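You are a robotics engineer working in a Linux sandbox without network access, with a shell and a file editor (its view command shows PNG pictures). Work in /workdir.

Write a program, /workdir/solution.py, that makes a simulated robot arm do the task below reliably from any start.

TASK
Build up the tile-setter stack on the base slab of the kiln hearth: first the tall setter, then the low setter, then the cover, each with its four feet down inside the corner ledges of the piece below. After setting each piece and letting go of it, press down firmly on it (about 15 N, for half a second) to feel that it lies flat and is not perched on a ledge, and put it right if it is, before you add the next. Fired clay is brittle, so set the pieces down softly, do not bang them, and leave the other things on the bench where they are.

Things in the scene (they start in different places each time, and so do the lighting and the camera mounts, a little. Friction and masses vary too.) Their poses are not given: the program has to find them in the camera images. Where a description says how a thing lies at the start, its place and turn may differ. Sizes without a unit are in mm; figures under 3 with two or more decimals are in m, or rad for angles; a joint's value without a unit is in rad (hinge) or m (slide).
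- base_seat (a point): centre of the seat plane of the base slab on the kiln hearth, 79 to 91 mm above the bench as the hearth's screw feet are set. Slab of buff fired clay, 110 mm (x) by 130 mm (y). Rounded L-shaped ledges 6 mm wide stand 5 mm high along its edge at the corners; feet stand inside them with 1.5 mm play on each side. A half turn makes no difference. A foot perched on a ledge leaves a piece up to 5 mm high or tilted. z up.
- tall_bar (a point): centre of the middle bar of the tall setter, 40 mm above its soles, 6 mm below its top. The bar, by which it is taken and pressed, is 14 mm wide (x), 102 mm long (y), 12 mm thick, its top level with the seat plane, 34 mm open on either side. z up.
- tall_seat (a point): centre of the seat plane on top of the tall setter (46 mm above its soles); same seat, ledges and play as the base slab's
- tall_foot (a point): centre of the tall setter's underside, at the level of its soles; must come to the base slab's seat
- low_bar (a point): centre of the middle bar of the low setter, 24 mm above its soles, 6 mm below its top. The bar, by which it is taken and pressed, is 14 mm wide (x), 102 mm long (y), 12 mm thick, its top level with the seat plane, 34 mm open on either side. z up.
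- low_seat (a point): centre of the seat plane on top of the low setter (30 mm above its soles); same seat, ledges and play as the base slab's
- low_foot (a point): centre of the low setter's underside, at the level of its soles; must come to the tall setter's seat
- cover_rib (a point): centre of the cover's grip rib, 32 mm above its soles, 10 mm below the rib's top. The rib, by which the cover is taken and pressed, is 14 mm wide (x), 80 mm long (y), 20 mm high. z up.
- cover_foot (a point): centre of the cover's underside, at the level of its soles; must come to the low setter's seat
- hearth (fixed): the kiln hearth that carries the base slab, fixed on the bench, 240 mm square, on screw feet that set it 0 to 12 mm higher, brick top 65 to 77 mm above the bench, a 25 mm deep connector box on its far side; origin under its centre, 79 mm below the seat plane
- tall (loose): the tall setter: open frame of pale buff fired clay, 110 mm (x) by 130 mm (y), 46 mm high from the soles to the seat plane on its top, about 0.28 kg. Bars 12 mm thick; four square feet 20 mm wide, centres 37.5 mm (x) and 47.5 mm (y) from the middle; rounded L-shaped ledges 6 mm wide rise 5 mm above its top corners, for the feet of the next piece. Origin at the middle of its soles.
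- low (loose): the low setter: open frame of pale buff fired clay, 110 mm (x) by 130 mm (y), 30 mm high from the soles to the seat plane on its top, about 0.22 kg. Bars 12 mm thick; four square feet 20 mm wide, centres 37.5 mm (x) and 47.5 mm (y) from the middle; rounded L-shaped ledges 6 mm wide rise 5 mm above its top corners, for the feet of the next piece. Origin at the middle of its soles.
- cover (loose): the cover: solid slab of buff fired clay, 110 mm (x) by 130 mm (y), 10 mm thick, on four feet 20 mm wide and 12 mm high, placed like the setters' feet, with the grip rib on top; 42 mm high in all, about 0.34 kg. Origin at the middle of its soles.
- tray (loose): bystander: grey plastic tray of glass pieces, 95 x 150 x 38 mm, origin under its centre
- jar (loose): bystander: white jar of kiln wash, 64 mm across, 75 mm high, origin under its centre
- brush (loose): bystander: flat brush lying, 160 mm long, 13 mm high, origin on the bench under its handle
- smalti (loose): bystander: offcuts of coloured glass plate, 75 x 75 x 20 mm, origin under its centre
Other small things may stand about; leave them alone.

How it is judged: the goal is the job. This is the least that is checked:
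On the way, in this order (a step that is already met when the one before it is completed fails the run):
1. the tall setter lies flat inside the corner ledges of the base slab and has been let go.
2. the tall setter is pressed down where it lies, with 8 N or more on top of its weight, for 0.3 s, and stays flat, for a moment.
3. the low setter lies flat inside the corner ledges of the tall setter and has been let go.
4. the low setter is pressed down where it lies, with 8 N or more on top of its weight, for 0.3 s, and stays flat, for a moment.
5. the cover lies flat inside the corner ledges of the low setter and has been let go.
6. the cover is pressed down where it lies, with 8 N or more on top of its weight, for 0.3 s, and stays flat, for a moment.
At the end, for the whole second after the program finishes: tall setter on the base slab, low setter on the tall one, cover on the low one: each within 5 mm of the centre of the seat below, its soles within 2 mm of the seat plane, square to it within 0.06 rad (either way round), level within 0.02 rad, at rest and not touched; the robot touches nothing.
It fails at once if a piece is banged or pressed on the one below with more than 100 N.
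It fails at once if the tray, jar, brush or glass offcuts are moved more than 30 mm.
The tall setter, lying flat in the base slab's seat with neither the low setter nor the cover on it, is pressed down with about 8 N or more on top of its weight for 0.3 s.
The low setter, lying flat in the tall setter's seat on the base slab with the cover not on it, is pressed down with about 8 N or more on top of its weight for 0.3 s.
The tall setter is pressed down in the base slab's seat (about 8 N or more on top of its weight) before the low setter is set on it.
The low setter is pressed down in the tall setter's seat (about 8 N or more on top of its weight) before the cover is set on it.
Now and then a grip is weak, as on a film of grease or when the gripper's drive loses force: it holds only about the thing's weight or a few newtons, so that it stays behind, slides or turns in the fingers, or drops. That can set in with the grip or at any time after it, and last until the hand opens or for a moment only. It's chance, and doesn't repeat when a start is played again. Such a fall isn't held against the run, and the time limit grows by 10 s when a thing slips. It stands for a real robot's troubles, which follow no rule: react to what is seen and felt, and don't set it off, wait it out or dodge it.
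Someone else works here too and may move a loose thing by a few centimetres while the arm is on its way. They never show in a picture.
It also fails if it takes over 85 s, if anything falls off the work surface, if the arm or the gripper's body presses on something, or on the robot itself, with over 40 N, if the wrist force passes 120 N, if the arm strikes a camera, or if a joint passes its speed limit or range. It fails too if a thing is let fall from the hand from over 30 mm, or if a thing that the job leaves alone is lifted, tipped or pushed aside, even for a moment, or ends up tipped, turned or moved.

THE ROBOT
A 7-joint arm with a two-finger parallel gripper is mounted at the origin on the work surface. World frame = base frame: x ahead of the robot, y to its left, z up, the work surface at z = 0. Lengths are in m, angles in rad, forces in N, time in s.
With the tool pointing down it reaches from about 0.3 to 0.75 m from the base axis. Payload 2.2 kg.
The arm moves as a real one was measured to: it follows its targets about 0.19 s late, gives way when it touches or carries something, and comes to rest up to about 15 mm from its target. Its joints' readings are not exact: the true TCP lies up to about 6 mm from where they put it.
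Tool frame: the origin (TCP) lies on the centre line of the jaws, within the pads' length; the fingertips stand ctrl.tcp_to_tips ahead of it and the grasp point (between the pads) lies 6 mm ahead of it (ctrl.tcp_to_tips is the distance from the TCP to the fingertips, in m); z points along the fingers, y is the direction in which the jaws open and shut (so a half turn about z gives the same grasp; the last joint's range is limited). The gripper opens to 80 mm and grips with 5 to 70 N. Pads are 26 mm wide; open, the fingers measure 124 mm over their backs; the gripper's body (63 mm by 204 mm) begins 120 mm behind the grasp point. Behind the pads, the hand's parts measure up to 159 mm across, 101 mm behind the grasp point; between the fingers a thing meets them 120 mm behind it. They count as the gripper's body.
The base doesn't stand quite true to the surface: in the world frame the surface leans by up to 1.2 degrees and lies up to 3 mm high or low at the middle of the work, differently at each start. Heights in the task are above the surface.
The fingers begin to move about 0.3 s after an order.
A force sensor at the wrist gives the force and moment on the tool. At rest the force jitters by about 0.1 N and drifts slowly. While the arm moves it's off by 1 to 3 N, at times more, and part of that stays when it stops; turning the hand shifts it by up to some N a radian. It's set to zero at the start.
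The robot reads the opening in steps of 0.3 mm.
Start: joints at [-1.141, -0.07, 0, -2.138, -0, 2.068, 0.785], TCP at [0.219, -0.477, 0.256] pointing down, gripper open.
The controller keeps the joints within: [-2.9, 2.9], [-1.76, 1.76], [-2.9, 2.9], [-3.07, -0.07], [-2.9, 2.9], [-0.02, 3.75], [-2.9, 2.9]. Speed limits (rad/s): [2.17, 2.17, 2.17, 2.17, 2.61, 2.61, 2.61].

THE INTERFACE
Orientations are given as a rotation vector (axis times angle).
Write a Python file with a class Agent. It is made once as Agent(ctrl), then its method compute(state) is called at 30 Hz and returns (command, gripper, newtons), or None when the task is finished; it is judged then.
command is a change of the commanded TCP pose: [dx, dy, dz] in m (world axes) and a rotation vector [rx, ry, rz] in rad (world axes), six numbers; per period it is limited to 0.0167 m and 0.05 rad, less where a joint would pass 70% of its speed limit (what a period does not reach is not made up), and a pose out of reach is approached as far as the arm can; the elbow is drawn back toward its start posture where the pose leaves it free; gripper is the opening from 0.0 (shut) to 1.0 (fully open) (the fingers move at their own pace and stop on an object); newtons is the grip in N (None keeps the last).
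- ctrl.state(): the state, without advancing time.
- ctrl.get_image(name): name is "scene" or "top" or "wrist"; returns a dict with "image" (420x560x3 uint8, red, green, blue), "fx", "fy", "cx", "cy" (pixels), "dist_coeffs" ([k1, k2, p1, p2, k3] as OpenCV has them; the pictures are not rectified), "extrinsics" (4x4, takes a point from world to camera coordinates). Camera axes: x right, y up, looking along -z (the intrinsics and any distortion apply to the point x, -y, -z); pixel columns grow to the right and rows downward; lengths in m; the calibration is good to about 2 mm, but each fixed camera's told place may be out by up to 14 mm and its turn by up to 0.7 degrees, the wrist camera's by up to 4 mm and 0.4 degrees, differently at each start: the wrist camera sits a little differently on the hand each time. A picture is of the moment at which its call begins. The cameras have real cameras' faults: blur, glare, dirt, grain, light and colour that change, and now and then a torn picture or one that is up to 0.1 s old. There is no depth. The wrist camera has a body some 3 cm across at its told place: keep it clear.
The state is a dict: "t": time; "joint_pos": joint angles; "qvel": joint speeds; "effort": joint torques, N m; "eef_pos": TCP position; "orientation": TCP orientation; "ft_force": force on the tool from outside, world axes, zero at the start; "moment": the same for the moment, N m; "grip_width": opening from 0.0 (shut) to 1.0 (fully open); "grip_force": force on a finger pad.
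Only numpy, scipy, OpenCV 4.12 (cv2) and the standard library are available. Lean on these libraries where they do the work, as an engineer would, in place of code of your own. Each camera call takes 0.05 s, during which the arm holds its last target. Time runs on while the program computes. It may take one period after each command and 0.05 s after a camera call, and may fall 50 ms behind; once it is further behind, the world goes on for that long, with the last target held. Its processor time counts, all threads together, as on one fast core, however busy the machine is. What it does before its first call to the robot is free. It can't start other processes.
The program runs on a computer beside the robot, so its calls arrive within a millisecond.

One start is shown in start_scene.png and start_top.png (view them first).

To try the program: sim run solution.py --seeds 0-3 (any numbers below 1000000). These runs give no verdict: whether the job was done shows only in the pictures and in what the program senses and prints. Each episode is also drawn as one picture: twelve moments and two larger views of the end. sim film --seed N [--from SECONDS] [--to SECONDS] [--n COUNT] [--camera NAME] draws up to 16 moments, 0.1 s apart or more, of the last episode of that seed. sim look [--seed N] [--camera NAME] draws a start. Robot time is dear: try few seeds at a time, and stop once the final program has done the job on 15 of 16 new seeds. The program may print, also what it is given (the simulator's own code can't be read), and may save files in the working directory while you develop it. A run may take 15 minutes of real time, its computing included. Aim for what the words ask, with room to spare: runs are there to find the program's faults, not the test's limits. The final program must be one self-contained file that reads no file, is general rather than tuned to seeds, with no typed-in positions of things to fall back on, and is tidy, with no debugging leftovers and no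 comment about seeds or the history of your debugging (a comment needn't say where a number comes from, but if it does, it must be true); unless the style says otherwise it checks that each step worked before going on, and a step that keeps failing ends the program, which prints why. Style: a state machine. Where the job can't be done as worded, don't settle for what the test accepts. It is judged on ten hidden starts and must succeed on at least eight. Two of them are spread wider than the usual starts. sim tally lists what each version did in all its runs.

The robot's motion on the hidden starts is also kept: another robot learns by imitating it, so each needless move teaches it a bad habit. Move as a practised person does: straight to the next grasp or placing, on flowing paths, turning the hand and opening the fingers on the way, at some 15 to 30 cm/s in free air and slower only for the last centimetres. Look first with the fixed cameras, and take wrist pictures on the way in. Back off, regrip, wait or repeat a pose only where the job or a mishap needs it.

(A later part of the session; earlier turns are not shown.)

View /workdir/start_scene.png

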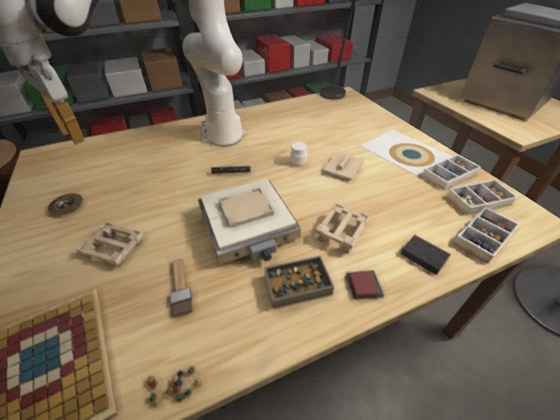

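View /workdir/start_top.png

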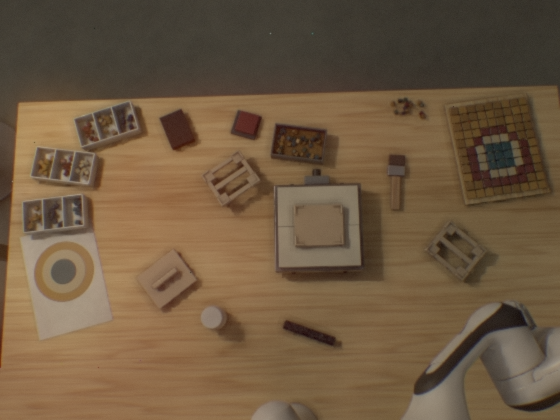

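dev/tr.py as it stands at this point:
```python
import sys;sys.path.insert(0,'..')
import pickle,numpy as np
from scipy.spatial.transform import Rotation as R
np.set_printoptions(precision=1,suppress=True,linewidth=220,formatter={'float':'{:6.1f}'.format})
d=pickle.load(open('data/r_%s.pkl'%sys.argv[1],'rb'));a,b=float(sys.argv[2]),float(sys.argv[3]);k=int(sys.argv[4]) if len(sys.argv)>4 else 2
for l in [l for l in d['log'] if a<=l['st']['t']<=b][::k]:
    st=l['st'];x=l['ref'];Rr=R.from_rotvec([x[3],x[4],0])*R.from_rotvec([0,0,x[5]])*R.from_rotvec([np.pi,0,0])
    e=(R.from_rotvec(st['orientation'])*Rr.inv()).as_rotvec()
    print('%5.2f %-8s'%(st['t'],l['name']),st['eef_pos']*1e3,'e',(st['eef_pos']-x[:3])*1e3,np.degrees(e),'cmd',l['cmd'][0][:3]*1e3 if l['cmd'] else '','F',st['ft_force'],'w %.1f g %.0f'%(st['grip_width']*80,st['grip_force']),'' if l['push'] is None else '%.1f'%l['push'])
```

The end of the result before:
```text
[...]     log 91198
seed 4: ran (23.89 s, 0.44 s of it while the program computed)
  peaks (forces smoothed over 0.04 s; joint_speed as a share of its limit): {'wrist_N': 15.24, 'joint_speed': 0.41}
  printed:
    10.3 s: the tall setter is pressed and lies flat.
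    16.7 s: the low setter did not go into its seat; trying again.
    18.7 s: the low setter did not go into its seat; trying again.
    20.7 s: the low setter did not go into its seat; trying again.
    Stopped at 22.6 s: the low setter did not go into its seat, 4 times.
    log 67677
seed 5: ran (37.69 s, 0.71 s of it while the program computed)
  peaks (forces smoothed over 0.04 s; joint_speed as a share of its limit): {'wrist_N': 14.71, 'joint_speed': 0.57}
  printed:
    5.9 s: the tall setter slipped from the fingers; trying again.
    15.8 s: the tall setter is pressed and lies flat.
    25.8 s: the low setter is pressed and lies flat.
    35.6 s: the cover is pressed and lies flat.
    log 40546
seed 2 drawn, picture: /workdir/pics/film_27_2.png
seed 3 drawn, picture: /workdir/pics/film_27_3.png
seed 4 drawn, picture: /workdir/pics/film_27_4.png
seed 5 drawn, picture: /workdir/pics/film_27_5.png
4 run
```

```bash
cd /workdir/dev; head -36 data/r_37168.txt; echo; sed -n 26,70p data/r_67677.txt; grep -h LIE data/r_91198.txt data/r_40546.txt; python3 tr.py 91198 15.5 19;  python3 tr.py 40546 5 8.4
```

```text
0.00 == survey
0.57 == reach
3.75   piece True 0.59 [  2.8  -17.16   7.06   0.29  -0.16   0.35] v [ 99.12 269.52 -96.99] z 7.0 tilt [-0.21 -0.36]
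4.03   piece True 0.58 [ 0.27  0.27 -0.36  0.02 -0.03  0.04] v [ 96.27 241.27 -95.17] z 6.7 tilt [-0.24 -0.38]
4.25   piece True 0.70 [ 0.1  -0.18  0.48 -0.06 -0.01  0.01] v [ 49.    31.51 -95.06] z 7.2 tilt [-0.25 -0.32]
4.47   piece True 0.70 [ 0.03  0.15  0.3  -0.02 -0.01  0.04] v [ 11.94 -13.24 -54.48] z 7.4 tilt [-0.26 -0.31]
4.68   piece True 0.69 [ 0.11  0.    0.29  0.01 -0.03  0.01] v [-15.18  19.62 -88.11] z 7.7 tilt [-0.29 -0.32]
5.02 == grip
5.65 == carry
6.13   held True [0.64 0.65] [-0.98 -0.11 -1.33  0.02  0.01  0.05] free [-0.58 -0.24 -1.24  0.09  0.64  0.12]
6.65   held True [0.6  0.61] [-0.95 -0.18 -1.46  0.02 -0.08  0.09] free [-1.39 -0.25 -2.06  0.04 -0.89  0.13]
7.17   held True [0.6  0.62] [-0.94 -0.21 -1.47  0.04 -0.19  0.09] free [-1.67 -0.25 -1.96  0.12 -1.31  0.05]
7.55   held True [0.64 0.65] [-0.96 -0.25 -1.43  0.08 -0.22  0.1 ] free [-1.6  -0.34 -1.86  0.2  -1.21  0.08]
7.55   hearth True 0.62 [ -7.35  -6.13 -13.54   0.07   0.49   0.34] v [  -2.82 -256.68   -0.96] tilt [ 0.26 -0.06]
7.80   held True [0.61 0.61] [-0.99 -0.15 -1.61  0.11 -0.15  0.07] free [-1.22 -0.16 -1.88  0.28 -0.33  0.07]
7.80   hearth True 0.69 [ 0.25  1.89 -1.99 -0.23  0.03 -0.11] v [  -5.3  -218.    -25.39] tilt [0.29 0.17]
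8.05   held True [0.63 0.64] [-0.94 -0.14 -1.64  0.13 -0.17  0.1 ] free [-1.23 -0.24 -1.89  0.29 -0.67  0.18]
8.05   hearth True 0.54 [ 0.15  1.28  1.58  0.07 -0.25  0.03] v [ -18.44    7.24 -131.39] tilt [0.04 0.1 ]
8.30   held True [0.67 0.66] [-0.91  0.01 -1.52  0.01 -0.09  0.11] free [-0.73  0.13 -1.35 -0.09  0.18  0.17]
8.30   hearth True 0.56 [ 0.35  0.14  0.1   0.03 -0.1   0.03] v [13.87 -1.33  1.89] tilt [-0.06  0.07]
8.30 == set_down
8.82   held True [0.63 0.64] [-0.93  0.02 -0.91 -0.09 -0.02  0.07] free [-0.5   0.05 -0.02 -0.25  0.66  0.07]
8.82   hearth True 0.56 [-0.08  0.08 -0.2  -0.05 -0.02  0.01] v [-1.1  -1.06  2.71] tilt [-0.08  0.11]
8.82   LIE set_down [ 3.29 -1.83 20.38  0.09 -0.7   0.04] sup 0.56 tips -3.42 F [-2.3  -1.16  6.61 -0.47  0.44  0.13]
8.82 == carry
9.30   held True [0.64 0.65] [-0.93  0.01 -0.62 -0.13  0.01  0.06] free [-0.46  0.07 -0.08 -0.3   0.7   0.09]
9.30   hearth True 0.56 [ 0.07  0.1  -0.17 -0.03 -0.02  0.01] v [-0.77 -0.46 -0.93] tilt [-0.11  0.14]
9.55   held True [0.64 0.65] [-0.94  0.02 -0.48 -0.15  0.03  0.05] free [-0.47  0.12 -0.09 -0.35  0.69  0.06]
9.55   hearth True 0.57 [ 0.01  0.05 -0.13 -0.02 -0.02  0.  ] v [-0.91  0.78 -2.02] tilt [-0.13  0.16]
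9.80   held True [0.62 0.63] [-0.95  0.03 -0.36 -0.16  0.03  0.06] free [-0.45  0.14  0.05 -0.39  0.75  0.14]
9.80   hearth True 0.57 [-0.01  0.04 -0.12 -0.02  0.    0.01] v [-1.92  1.2  -1.66] tilt [-0.13  0.18]
10.05   held True [0.59 0.59] [-0.97  0.04 -0.3  -0.17 -0.01  0.05] free [-0.71  0.16 -0.09 -0.39  0.32  0.08]
10.05   hearth True 0.56 [-0.01  0.06 -0.12 -0.01  0.01  0.  ] v [-0.68  0.79 -0.18] tilt [-0.13  0.2 ]
10.30   held True [0.63 0.64] [-0.98  0.04 -0.26 -0.17  0.01  0.05] free [-0.52  0.14  0.05 -0.4   0.68  0.11]
10.30   hearth True 0.57 [-0.07  0.03 -0.08 -0.02 -0.01 -0.  ] v [1.73 0.48 0.73] tilt [-0.14  0.21]
10.55   held True [0.63 0.64] [-0.98  0.03 -0.25 -0.18  0.03  0.05] free [-0.49  0.14  0.02 -0.41  0.71  0.08]

8.51 == press
10.12   hearth True 0.79 [-0.5   0.09 -0.3  -0.03  0.03 -0.03] v [-1.    0.63 -1.25] tilt [0.28 0.44]
10.12   LIE press [ 1.08  0.06 -0.82  0.17 -0.47  0.15] sup 0.69 tips -2.07 F [ 0.76  0.3  15.36 -0.1   0.06  0.01]
10.29 == reach
11.28   piece True 0.65 [12.3   0.93  4.74  0.1   0.16  0.92] v [107.06 251.25 -75.59] z 4.6 tilt [ 0.18 -0.08]
11.56   piece True 0.56 [ 0.51 -2.45 -0.48 -0.05 -0.02  0.  ] v [ 139.91  246.9  -160.8 ] z 4.1 tilt [ 0.16 -0.03]
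11.78   piece True 0.61 [ 0.58  1.18  1.01 -0.01 -0.14  0.03] v [  68.92   98.3  -207.54] z 5.1 tilt [ 0.02 -0.02]
11.99   piece True 0.68 [-0.01  0.33  0.52 -0.09 -0.02  0.05] v [  16.99  -11.67 -107.15] z 5.6 tilt [-0.    0.07]
12.21   piece True 0.66 [ 0.    0.04  0.26 -0.05  0.    0.02] v [ -0.55  12.5  -86.08] z 5.9 tilt [0.   0.12]
12.47 == grip
13.11 == carry
13.59   held True [0.64 0.65] [ 0.7  -0.09 -0.78 -0.    0.21  0.06] free [ 1.17 -0.16  0.23  0.08  1.22  0.02]
14.11   held True [0.63 0.66] [ 0.62 -0.   -0.66  0.04  0.15  0.06] free [-0.72 -0.02 -1.05  0.07 -2.14  0.15]
14.53   held True [0.65 0.66] [ 0.59  0.08 -0.36  0.03  0.18  0.06] free [0.71 0.11 0.24 0.09 0.58 0.1 ]
14.53   hearth True 0.56 [ 2.03  2.26  0.88  0.   -0.05  0.06] v [-122.05 -277.6    -2.34] tilt [0.23 0.44]
14.78   held True [0.6  0.64] [-0.91 -0.06 -1.23  0.11 -2.55  0.23] free [-0.91 -0.06 -1.23  0.11 -2.55  0.23]
14.78   hearth True 0.63 [-0.69 -1.69 -1.65 -0.08 -0.   -0.08] v [ -86.94 -168.01  -26.4 ] tilt [0.22 0.52]
15.03   held True [0.64 0.64] [-0.85 -0.11 -1.33  0.17 -2.51  0.27] free [-0.71 -0.16 -1.41  0.23 -2.34  0.31]
15.03   hearth True 0.76 [-0.32 -0.43 -0.22  0.01 -0.03 -0.  ] v [ -7.97   8.76 -47.62] tilt [0.19 0.5 ]
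15.28   held True [0.63 0.63] [-0.82 -0.16 -1.42  0.18 -2.53  0.32] free [-0.78 -0.23 -1.5   0.24 -2.51  0.38]
15.28   hearth True 0.76 [ 0.02 -0.01  0.01 -0.02  0.01 -0.01] v [  5.06 -45.44  -0.55] tilt [0.2  0.52]
15.28 == set_down
16.16   held True [0.67 0.67] [-0.79 -0.15 -1.3   0.19 -2.55  0.29] free [-0.67 -0.18 -1.1   0.27 -2.41  0.29]
16.16   hearth True 0.78 [-0.12  0.11  0.05  0.01 -0.03  0.01] v [0.84 0.69 1.6 ] tilt [0.17 0.51]
16.16   LIE set_down [ 0.5   0.45  3.2   0.05 -0.05 -0.05] sup 0.78 tips -20.09 F [ 0.6  -0.24  0.3  -0.48  0.15  0.01]
16.73 == carry
17.21   held True [0.64 0.64] [-0.85 -0.17 -1.41  0.19 -2.62  0.25] free [-1.06 -0.23 -1.65  0.25 -2.97  0.25]
17.21   hearth True 0.71 [ 0.05 -0.14  0.12 -0.03  0.   -0.01] v [ 4.23 -6.81 32.81] tilt [0.17 0.54]
17.21 == set_down
18.12   held True [0.66 0.66] [-0.84 -0.18 -1.31  0.2  -2.57  0.21] free [-0.74 -0.21 -1.12  0.28 -2.38  0.18]
18.12   hearth True 0.78 [-0.04  0.05 -0.14  0.   -0.02  0.  ] v [-0.83 -0.52 -2.34] tilt [0.15 0.54]
18.12   LIE set_down [0.13 2.14 3.77 0.19 0.02 0.15] sup 0.78 tips -19.55 F [ 0.64  0.04  0.32 -0.27  0.15  0.02]
18.69 == carry
19.18   held True [0.65 0.65] [-0.88 -0.16 -1.22  0.2  -2.5   0.2 ] free [-0.8  -0.16 -0.99  0.29 -2.18  0.2 ]
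19.18   hearth True 0.78 [-0.01 -0.07  0.01  0.01 -0.03  0.01] v [ 5.07 -6.33 34.28] tilt [0.12 0.53]
19.18 == set_down
20.09   held True [0.64 0.65] [-0.91 -0.18 -1.27  0.23 -2.59  0.19] free [-0.98 -0.22 -1.27  0.33 -2.72  0.15]
20.09   hearth True 0.76 [-0.03  0.09 -0.02  0.01 -0.02  0.  ] v [ 0.38  0.2  -0.78] tilt [0.11 0.52]
20.09   LIE set_down [ 0.23  1.    3.47 -0.11  0.04 -0.07] sup 0.76 tips -19.79 F [ 0.28  0.01  0.29 -0.31  0.18  0.03]
20.66 == carry
21.14   held True [0.64 0.64] [-0.88 -0.19 -1.27  0.2  -2.56  0.18] free [-0.8  -0.21 -1.19  0.28 -2.42  0.17]
21.14   hearth True 0.75 [ 0.03 -0.02 -0.03 -0.02  0.01 -0.01] v [ 2.81 -6.9  27.83] tilt [0.12 0.53]
21.14 == set_down
22.02   held True [0.67 0.67] [-0.93 -0.2  -1.31  0.21 -2.6   0.17] free [-1.1  -0.23 -1.42  0.29 -2.86  0.14]
22.02   hearth True 0.77 [-0.04 -0.01  0.03 -0.01 -0.01  0.  ] v [ 0.02 -0.36  1.13] tilt [0.11 0.54]
9.72   LIE set_down [ 0.33 -1.63  0.59 -0.17 -0.14  0.34] sup 0.82 tips -23.76 F [ 0.13 -0.23 -1.46 -0.15 -0.12 -0.01]
12.63   LIE press [ 0.52 -1.44 -0.23 -0.19  0.25  0.44] sup 0.70 tips -2.15 F [ 0.13 -0.22 14.25 -0.18 -0.12 -0.01]
22.78   LIE set_down [ 0.82 -0.4  -0.   -0.15 -0.16  0.08] sup 0.84 tips -23.63 F [-0.52 -0.34  0.6  -0.17  0.16  0.02]
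25.77   LIE press [ 1.11 -0.15 -0.16 -0.14 -0.04  0.18] sup 0.66 tips -3.57 F [ 0.79  0.01 14.22 -0.09 -0.24 -0.  ]
32.40   LIE set_down [ 0.49  0.49 -0.8   0.19 -0.15  0.04] sup 0.85 tips -18.61 F [-0.68 -0.52 -0.86 -0.28  0.14  0.01]
35.38   LIE press [ 0.77  0.21 -1.07  0.23 -0.38  0.2 ] sup 0.68 tips -3.40 F [ 0.47 -0.49 14.07 -0.22 -0.18 -0.  ]
12.66   LIE set_down [ 0.72 -0.29 -0.4  -0.03 -0.11  0.19] sup 0.83 tips -24.64 F [-0.09 -0.69 -0.15 -0.21  0.1   0.03]
15.61   LIE press [ 0.6  -0.1  -0.64  0.11  0.58  0.07] sup 0.74 tips -2.19 F [ 0.93 -0.88 14.39 -0.24 -0.3   0.02]
22.64   LIE set_down [ 0.88  0.55 -0.67  0.08 -0.13  0.12] sup 0.83 tips -23.43 F [-0.41 -0.57  0.7  -0.18  0.14 -0.01]
25.59   LIE press [ 1.03  0.32 -0.77 -0.06 -0.12  0.14] sup 0.70 tips -1.94 F [ 1.05 -0.59 14.29 -0.13 -0.32  0.04]
32.54   LIE set_down [ 0.12  0.42 -0.86  0.08 -0.14  0.16] sup 0.84 tips -15.57 F [-0.79 -0.56  0.05 -0.17  0.31  0.04]
35.46   LIE press [ 0.    0.44 -1.01  0.08 -0.08 -0.02] sup 0.69 tips -1.45 F [ 0.78 -0.48 14.65 -0.12 -0.16  0.02]
15.52 grip     [ 395.2  323.8   32.0] e [  -0.7   -0.3   -1.0] [   0.0    0.1   -0.0] cmd [   1.4   -2.9    1.2] F [   0.3   -0.3   -0.8] w 32.1 g 0 
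15.58 grip     [ 395.1  324.1   31.3] e [  -0.8    0.0   -1.3] [   0.1    0.1   -0.0] cmd [  -1.0    0.6   -0.0] F [  -0.4    0.1   -0.9] w 32.1 g 0 
15.65 grip     [ 395.3  323.9   31.2] e [  -0.6   -0.2   -1.2] [   0.0    0.1   -0.0] cmd [  -0.2    0.7    0.4] F [   0.2    0.1    0.2] w 32.1 g 0 
15.72 grip     [ 395.6  323.3   30.9] e [  -0.3   -0.8   -1.5] [  -0.1    0.1   -0.0] cmd [   0.2   -0.0    0.2] F [   0.3   -0.6   -0.5] w 32.1 g 0 
15.78 grip     [ 395.6  323.3   30.9] e [  -0.3   -0.8   -1.6] [  -0.1    0.0    0.0] cmd [   0.2    0.2   -0.0] F [   0.3   -0.3   -0.3] w 30.8 g 0 
15.85 grip     [ 395.5  323.5   31.0] e [  -0.4   -0.6   -1.4] [  -0.2   -0.0    0.1] cmd [  -0.2    0.1   -0.0] F [  -0.2   -0.2   -0.4] w 25.8 g 0 
15.92 grip     [ 395.7  323.5   31.3] e [  -0.2   -0.5   -1.1] [  -0.2   -0.1    0.1] cmd [  -0.3    0.2    0.0] F [  -0.2   -0.2   -0.3] w 19.7 g 0 
15.98 grip     [ 395.8  323.5   31.5] e [  -0.0   -0.5   -0.9] [  -0.2   -0.1    0.0] cmd [  -0.3   -0.3    0.2] F [   1.7   -1.8   -0.5] w 13.0 g 5 
16.05 grip     [ 395.9  323.5   31.6] e [  -0.0   -0.6   -0.9] [  -0.2   -0.1   -0.1] cmd [   0.0    0.1    0.1] F [   0.1   -0.4   -0.8] w 11.4 g 45 
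16.12 carry    [ 395.8  323.5   31.6] e [  -0.1   -0.6   -0.9] [  -0.2   -0.1   -0.1] cmd [  -0.8   -1.1    3.3] F [   0.0   -0.2   -0.9] w 11.4 g 45 
16.18 carry    [ 395.8  323.5   31.6] e [  -0.1   -0.6   -0.9] [  -0.2   -0.1   -0.1] cmd [  -0.6    0.5    4.5] F [   0.1   -0.5   -0.8] w 10.2 g 46 
16.25 carry    [ 395.9  323.6   31.8] e [   0.0   -0.5   -1.0] [  -0.2   -0.1   -0.1] cmd [   0.2   -1.1    6.3] F [  -0.5   -0.7   -1.9] w 11.8 g 15 
16.32 carry    [ 396.1  324.1   33.2] e [   0.2   -0.0   -1.6] [  -0.1   -0.1   -0.2] cmd [  -0.1   -0.4    8.1] F [  -0.1   -0.8   -2.5] w 11.8 g 14 
16.38 carry    [ 396.3  324.4   37.1] e [   0.4    0.3   -2.6] [   0.1   -0.0   -0.2] cmd [  -0.3    0.1    9.1] F [  -0.7   -0.1   -2.7] w 12.1 g 14 
16.45 carry    [ 396.5  324.3   44.5] e [   0.6    0.2   -3.6] [   0.1    0.0   -0.2] cmd [   0.1   -1.3    9.1] F [  -0.7    0.3   -3.2] w 11.8 g 14 
16.52 search   [ 397.0  323.9   55.9] e [   1.8   -2.2   -2.9] [   0.1   -0.0   -0.0] cmd [  -2.1    0.8    2.6] F [  -1.2   -0.9   -2.3] w 6.4 g 0 
16.58 search   [ 398.3  323.8   71.8] e [   2.5   -0.7   -3.3] [   0.0   -0.2   -0.2] cmd [  -0.1    0.2    7.6] F [  -0.7    0.5   -0.8] w 1.6 g 0 
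16.65 search   [ 399.4  322.8   90.2] e [   3.1    0.2   -3.0] [   0.0   -0.4   -0.2] cmd [   2.2    2.5    7.0] F [  -0.6   -0.3    0.3] w 0.3 g 0 
16.72 search   [ 399.6  321.2  108.6] e [   2.7    0.1   -2.5] [  -0.0   -0.5   -0.2] cmd [   0.4    1.9    4.6] F [   0.0   -1.3    1.0] w 0.3 g 0 
16.78 search   [ 399.5  320.1  126.3] e [   2.4   -0.5   -2.0] [  -0.1   -0.7   -0.2] cmd [  -0.4    0.5    1.7] F [   0.2   -0.5   -0.5] w 0.3 g 0 
16.85 search   [ 399.9  320.5  142.7] e [   2.6   -0.4   -1.0] [  -0.1   -0.8   -0.2] cmd [  -0.1   -0.8    1.6] F [   0.2   -0.1   -0.4] w 1.6 g 0 
16.92 search   [ 400.1  322.3  156.2] e [   2.9    0.2    0.3] [  -0.0   -0.9   -0.2] cmd [  -0.3   -0.2   -0.5] F [  -0.3    1.3    1.4] w 6.7 g 0 
16.98 search   [ 399.8  323.7  165.4] e [   2.7    0.6    1.3] [   0.1   -0.9   -0.2] cmd [   0.3    0.5   -0.3] F [  -0.4   -0.1    1.0] w 12.7 g 0 
17.05 search   [ 399.1  324.2  170.3] e [   2.1    0.4    1.7] [   0.0   -0.8   -0.1] cmd [   0.9    0.7   -0.2] F [  -0.2    0.4    1.4] w 19.4 g 0 
17.12 search   [ 398.6  324.1  171.7] e [   1.6    0.2    1.7] [   0.0   -0.6   -0.1] cmd [  -0.1   -0.3   -0.2] F [   0.4    0.2    0.2] w 26.1 g 0 
17.42 reach    [ 397.4  323.3  170.1] e [   0.4   -0.6    0.1] [  -0.2   -0.3   -0.1] cmd [   0.6   -4.1  -11.0] F [  -0.3   -0.1   -0.2] w 32.1 g 0 
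17.53 reach    [ 397.3  323.4  170.0] e [   0.3   -0.6    0.1] [  -0.2   -0.2   -0.0] cmd [  -0.3   -0.2   -6.0] F [  -0.3   -0.1   -0.2] w 32.1 g 0 
17.60 reach    [ 397.3  323.3  169.3] e [   0.4   -0.6    1.2] [  -0.1   -0.1    0.1] cmd [  -0.6   -0.0   -7.0] F [  -0.1    0.2    1.0] w 32.1 g 0 
17.67 reach    [ 397.3  323.6  165.5] e [   0.6   -0.2    2.2] [   0.1    0.0    0.1] cmd [   0.3    1.0  -16.0] F [   0.4   -0.9    1.3] w 32.1 g 0 
17.78 reach    [ 396.2  323.2  149.6] e [   0.1   -0.5    3.4] [   0.1    0.1    0.0] cmd [   1.6   -0.1   -7.2] F [   0.4    0.6   -0.1] w 32.1 g 0 
17.85 reach    [ 394.4  323.2  137.7] e [  -1.5   -0.5    5.3] [  -0.0    0.1    0.0] cmd [   0.3   -0.7   -5.6] F [  -1.9    1.3    1.1] w 32.1 g 0 
17.97 reach    [ 393.7  323.7  112.1] e [  -2.2    0.0    6.3] [   0.1    0.1    0.1] cmd [   0.2    1.3   -3.2] F [  -0.2   -0.3   -0.2] w 32.1 g 0 
18.03 reach    [ 393.7  322.6   97.5] e [  -2.3   -1.1    5.4] [  -0.0    0.4    0.0] cmd [  -0.6   -0.0   -3.6] F [  -0.5   -1.1   -0.1] w 32.1 g 0 
18.10 reach    [ 394.7  322.0   84.9] e [  -1.4   -1.7    4.2] [  -0.1    0.4    0.0] cmd [  -0.4   -1.2   -8.4] F [  -1.8   -0.5   -0.8] w 32.1 g 0 
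18.22 reach    [ 395.8  323.0   67.4] e [  -0.4   -0.6    1.4] [  -0.0    0.4   -0.0] cmd [   0.7    0.2   -3.0] F [   0.9   -0.8   -0.7] w 32.1 g 0 
18.28 reach    [ 395.4  323.6   60.1] e [  -1.0   -0.1    0.6] [  -0.0    0.4    0.0] cmd [   0.2    0.3   -2.1] F [   0.4    0.2   -0.3] w 32.1 g 0 
18.40 reach    [ 395.8  324.2   49.3] e [  -0.9    0.5    0.6] [   0.0    0.3    0.0] cmd [   0.5    0.5   -1.1] F [  -0.7   -0.1   -0.5] w 32.1 g 0 
18.47 reach    [ 395.9  324.0   44.2] e [  -1.0    0.3    0.8] [   0.0    0.3    0.0] cmd [   0.3   -0.1   -0.8] F [  -0.5    0.3   -0.6] w 32.1 g 0 
18.53 reach    [ 395.9  323.9   39.8] e [  -1.1    0.1    0.7] [   0.1    0.3   -0.0] cmd [  -0.3    0.5    0.1] F [   0.4   -0.0   -0.4] w 32.1 g 0 
18.60 reach    [ 396.0  323.9   36.2] e [  -1.1    0.1    0.2] [   0.1    0.3   -0.1] cmd [  -0.5    0.5    0.2] F [   0.1    0.3   -0.6] w 32.1 g 0 
18.67 grip     [ 396.0  323.9   33.5] e [  -1.1    0.2   -0.4] [   0.1    0.3   -0.1] cmd [   2.1   -3.0    0.6] F [  -0.6    0.2   -0.5] w 32.1 g 0 
18.73 grip     [ 395.9  324.1   32.0] e [  -1.2    0.4   -1.0] [   0.1    0.3   -0.1] cmd [  -0.9   -1.7    1.9] F [  -0.1    0.1   -0.8] w 32.1 g 0 
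18.80 grip     [ 396.1  324.0   31.5] e [  -1.1    0.3   -1.3] [   0.1    0.3   -0.1] cmd [  -0.9    1.2   -0.3] F [  -0.5   -0.1   -0.6] w 32.1 g 0 
18.87 grip     [ 396.5  323.6   31.5] e [  -0.7   -0.1   -1.3] [   0.1    0.2   -0.1] cmd [   0.1   -0.2    0.0] F [  -0.2   -0.3   -0.3] w 32.1 g 0 
18.93 grip     [ 396.5  323.6   31.5] e [  -0.7   -0.1   -1.3] [   0.1    0.2   -0.1] cmd [   0.4   -0.6   -0.0] F [  -0.3   -0.3   -0.2] w 32.1 g 0 
19.00 grip     [ 396.4  323.7   31.5] e [  -0.8   -0.0   -1.3] [   0.1    0.2   -0.1] cmd [  -1.2    1.1    0.3] F [  -0.2   -0.0   -0.2] w 28.6 g 0 
 5.01 grip     [ 477.0  331.8   53.4] e [   0.0    0.3   -1.9] [  -0.0    0.1   -0.1] cmd [  -0.3   -0.0    0.1] F [  -0.2   -0.2    0.1] w 32.1 g 0 
 5.08 grip     [ 477.4  331.5   53.3] e [   0.4   -0.1   -2.0] [  -0.1    0.0   -0.1] cmd [   0.1    0.2    0.2] F [  -0.1    0.4   -0.0] w 32.1 g 0 
 5.14 grip     [ 477.5  331.2   53.2] e [   0.6   -0.4   -2.1] [  -0.2   -0.0   -0.1] cmd [  -0.1   -0.1    0.0] F [   0.1   -0.1    0.1] w 32.1 g 0 
 5.21 grip     [ 477.6  331.3   53.3] e [   0.6   -0.2   -2.0] [  -0.3   -0.1   -0.1] cmd [  -0.2   -0.3   -0.0] F [  -0.1   -0.3    0.3] w 28.6 g 0 
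 5.28 grip     [ 477.7  331.8   53.7] e [   0.7    0.2   -1.6] [  -0.2   -0.1   -0.1] cmd [  -0.2    0.0    0.0] F [  -0.0   -0.2    0.2] w 22.9 g 0 
 5.34 grip     [ 477.8  332.0   54.0] e [   0.8    0.4   -1.3] [  -0.2   -0.1   -0.1] cmd [   0.2    0.1    0.2] F [   0.1   -0.0   -0.3] w 16.5 g 0 
 5.41 grip     [ 477.7  331.8   54.2] e [   0.7    0.3   -1.1] [  -0.2   -0.1   -0.1] cmd [   0.1    0.3    0.3] F [   0.6    0.1   -0.4] w 11.4 g 45 
 5.47 carry    [ 477.7  331.8   54.2] e [   0.7    0.3   -1.1] [  -0.1   -0.1   -0.1] cmd [  -0.6   -0.4    0.8] F [   0.4    0.1   -1.0] w 11.4 g 45 
 5.54 carry    [ 477.7  331.8   54.2] e [   0.7    0.3   -1.1] [  -0.1   -0.1   -0.0] cmd [  -0.3   -0.5    4.0] F [   0.6   -0.1   -1.0] w 11.4 g 45 
 5.61 carry    [ 477.7  331.8   54.3] e [   0.7    0.3   -1.0] [  -0.1   -0.1   -0.0] cmd [   0.1    0.2    5.8] F [   0.3   -0.2   -2.3] w 11.1 g 24 
 5.67 carry    [ 477.7  331.8   54.8] e [   0.7    0.3   -1.5] [  -0.0   -0.1   -0.1] cmd [  -0.3    0.3    7.6] F [   0.1   -0.6   -3.3] w 11.4 g 22 
 5.74 carry    [ 477.6  331.9   57.2] e [   0.6    0.3   -2.6] [   0.0   -0.0   -0.1] cmd [   0.4   -0.3    8.7] F [   0.2    0.4   -3.4] w 11.4 g 22 
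 5.81 carry    [ 477.4  331.8   62.8] e [   0.4    0.3   -3.8] [   0.1    0.1   -0.1] cmd [   0.9   -1.8    8.7] F [  -0.1   -0.6   -2.7] w 11.4 g 22 
 5.88 carry    [ 477.3  331.6   72.6] e [   0.3    0.0   -4.5] [   0.1    0.1   -0.1] cmd [   0.9   -3.5    8.3] F [  -0.8   -0.8   -2.9] w 10.5 g 22 
 5.94 search   [ 478.1  331.1   87.0] e [   1.4   -2.0   -3.6] [   0.2   -0.1    0.4] cmd [  -1.0   -0.5    6.6] F [  -1.6    0.5   -1.9] w 3.5 g 0 
 6.01 search   [ 479.7  329.2  105.1] e [   2.3   -0.1   -2.4] [   0.1   -0.3   -0.1] cmd [   0.3    3.2    5.4] F [   0.2   -1.2   -0.3] w 1.0 g 0 
 6.08 search   [ 480.8  326.5  123.8] e [   2.5    0.6   -1.2] [  -0.0   -0.4   -0.1] cmd [   1.1    2.9    2.7] F [   0.4   -1.2    1.3] w 0.3 g 0 
 6.14 search   [ 480.6  324.9  140.9] e [   2.1    0.1   -0.7] [   0.0   -0.5   -0.1] cmd [   0.2    0.0   -0.9] F [   0.1   -0.6    0.2] w 0.3 g 0 
 6.21 search   [ 480.2  325.4  155.7] e [   1.9   -1.0   -0.3] [   0.1   -0.6   -0.2] cmd [   1.2   -0.1   -2.4] F [   0.0   -1.4    1.3] w 0.3 g 0 
 6.28 search   [ 479.7  327.8  166.4] e [   1.9   -1.3    0.7] [   0.1   -0.8   -0.1] cmd [  -0.0    0.2    1.8] F [  -0.5    0.5    1.8] w 3.8 g 0 
 6.34 search   [ 478.6  330.5  171.3] e [   1.1   -0.5    1.8] [   0.1   -0.8    0.1] cmd [   0.1    0.0    1.1] F [  -0.3   -0.0    1.6] w 9.5 g 0 
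 6.41 reach    [ 477.2  331.9  172.0] e [  -0.2    0.6    2.0] [   0.0   -0.5    0.1] cmd [   0.0    2.7   -1.4] F [  -0.1    0.1    0.2] w 16.2 g 0 
 6.69 reach    [ 477.6  330.1  170.1] e [   0.2   -1.3    0.1] [  -0.1   -0.1   -0.1] cmd [  -2.3   -2.3  -13.1] F [   0.1   -0.4    0.1] w 31.8 g 0 
 6.81 reach    [ 477.5  330.1  169.6] e [   0.0   -1.2    0.5] [  -0.1   -0.1    0.1] cmd [   0.1   -0.8   -7.2] F [   0.1   -0.5    0.3] w 32.1 g 0 
 6.88 reach    [ 477.0  330.7  167.8] e [  -0.5   -0.3    2.2] [  -0.1   -0.1    0.4] cmd [   0.8   -1.4   -7.3] F [   0.3    0.8    1.1] w 32.1 g 0 
 6.99 reach    [ 476.5  330.5  154.8] e [  -0.9    0.2    4.1] [  -0.1   -0.3    0.4] cmd [   0.4    0.7   -4.7] F [   0.3    0.7    0.8] w 32.1 g 0 
 7.06 reach    [ 475.9  328.9  142.8] e [  -1.3   -1.2    5.0] [  -0.2   -0.1    0.2] cmd [   0.0    0.1   -4.7] F [  -0.4   -0.3    1.6] w 32.1 g 0 
 7.12 reach    [ 475.8  328.4  129.5] e [  -1.4   -1.7    5.6] [  -0.1    0.1    0.1] cmd [   0.4   -0.6   -6.5] F [  -0.9   -1.3    0.8] w 32.1 g 0 
 7.24 reach    [ 475.2  329.1  106.1] e [  -1.9   -1.0    3.5] [   0.1    0.4    0.0] cmd [   0.5   -0.2   -3.6] F [   0.0   -0.8   -0.7] w 32.1 g 0 
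 7.31 reach    [ 474.7  329.7   95.7] e [  -2.3   -0.4    2.0] [   0.1    0.5    0.1] cmd [  -0.2   -0.2   -3.7] F [  -0.7   -0.3   -0.8] w 32.1 g 0 
 7.42 reach    [ 475.6  330.7   82.3] e [  -1.4    0.4    0.2] [   0.1    0.4    0.0] cmd [   0.1    0.3   -2.3] F [  -0.0   -0.8    0.3] w 32.1 g 0 
 7.49 reach    [ 475.8  330.8   76.3] e [  -1.2    0.5    0.4] [   0.1    0.4    0.0] cmd [   0.2    0.2   -2.0] F [   1.0   -0.1    0.0] w 32.1 g 0 
 7.56 reach    [ 475.7  331.0   70.9] e [  -1.2    0.5    1.0] [   0.1    0.4    0.0] cmd [   0.1    0.1   -0.9] F [  -0.2   -0.2    0.4] w 32.1 g 0 
 7.62 reach    [ 475.8  331.1   65.9] e [  -1.1    0.5    1.2] [   0.1    0.3    0.0] cmd [  -0.5    0.7   -0.4] F [  -0.1   -0.8   -0.5] w 32.1 g 0 
 7.69 reach    [ 475.8  331.2   61.4] e [  -1.0    0.6    0.8] [   0.2    0.3    0.0] cmd [  -0.1   -0.0    0.0] F [  -0.5   -0.6   -0.4] w 32.1 g 0 
 7.76 grip     [ 475.9  331.5   57.9] e [  -1.0    0.8    0.1] [   0.2    0.3    0.0] cmd [   1.1   -1.4    0.1] F [   0.2   -0.0   -0.5] w 32.1 g 0 
 7.83 grip     [ 475.9  331.8   55.6] e [  -1.0    1.1   -0.5] [   0.2    0.3    0.0] cmd [  -2.8    0.1    3.4] F [  -0.2   -0.2   -0.8] w 32.1 g 0 
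 7.89 grip     [ 476.3  331.6   54.5] e [  -0.6    0.9   -0.9] [   0.2    0.3   -0.0] cmd [  -0.5    0.1   -0.0] F [   0.1   -0.2   -0.4] w 32.1 g 0 
 7.96 grip     [ 476.6  331.1   54.3] e [  -0.3    0.4   -1.0] [   0.1    0.2   -0.0] cmd [   0.4   -0.3    0.1] F [   0.0   -0.4   -0.1] w 32.1 g 0 
 8.03 grip     [ 476.5  331.3   54.3] e [  -0.4    0.5   -1.0] [   0.1    0.2   -0.0] cmd [   0.5   -0.5    0.2] F [   0.3    0.1    0.2] w 32.1 g 0 
 8.09 grip     [ 476.5  331.3   54.3] e [  -0.4    0.6   -1.0] [   0.1    0.2    0.0] cmd [  -2.2    2.8    0.4] F [   0.0   -0.0    0.1] w 30.8 g 0 
 8.16 grip     [ 476.7  330.9   54.2] e [  -0.1    0.1   -1.1] [   0.0    0.1   -0.0] cmd [  -0.2    0.2    0.1] F [  -0.1   -0.2    0.1] w 25.8 g 0 
 8.22 grip     [ 476.9  330.5   54.1] e [   0.1   -0.3   -1.2] [  -0.1    0.1    0.0] cmd [   0.1   -0.6    0.0] F [   0.1   -0.5   -0.2] w 19.7 g 0 
 8.29 grip     [ 476.8  330.8   54.2] e [  -0.1    0.0   -1.1] [  -0.1    0.1    0.0] cmd [   0.0    0.3   -0.1] F [   0.2   -0.6   -0.4] w 13.0 g 5 
 8.36 grip     [ 476.8  330.8   54.2] e [  -0.1    0.0   -1.1] [  -0.1    0.1    0.0] cmd [  -0.5    0.3    0.0] F [  -0.4    0.3   -0.5] w 9.5 g 45
```

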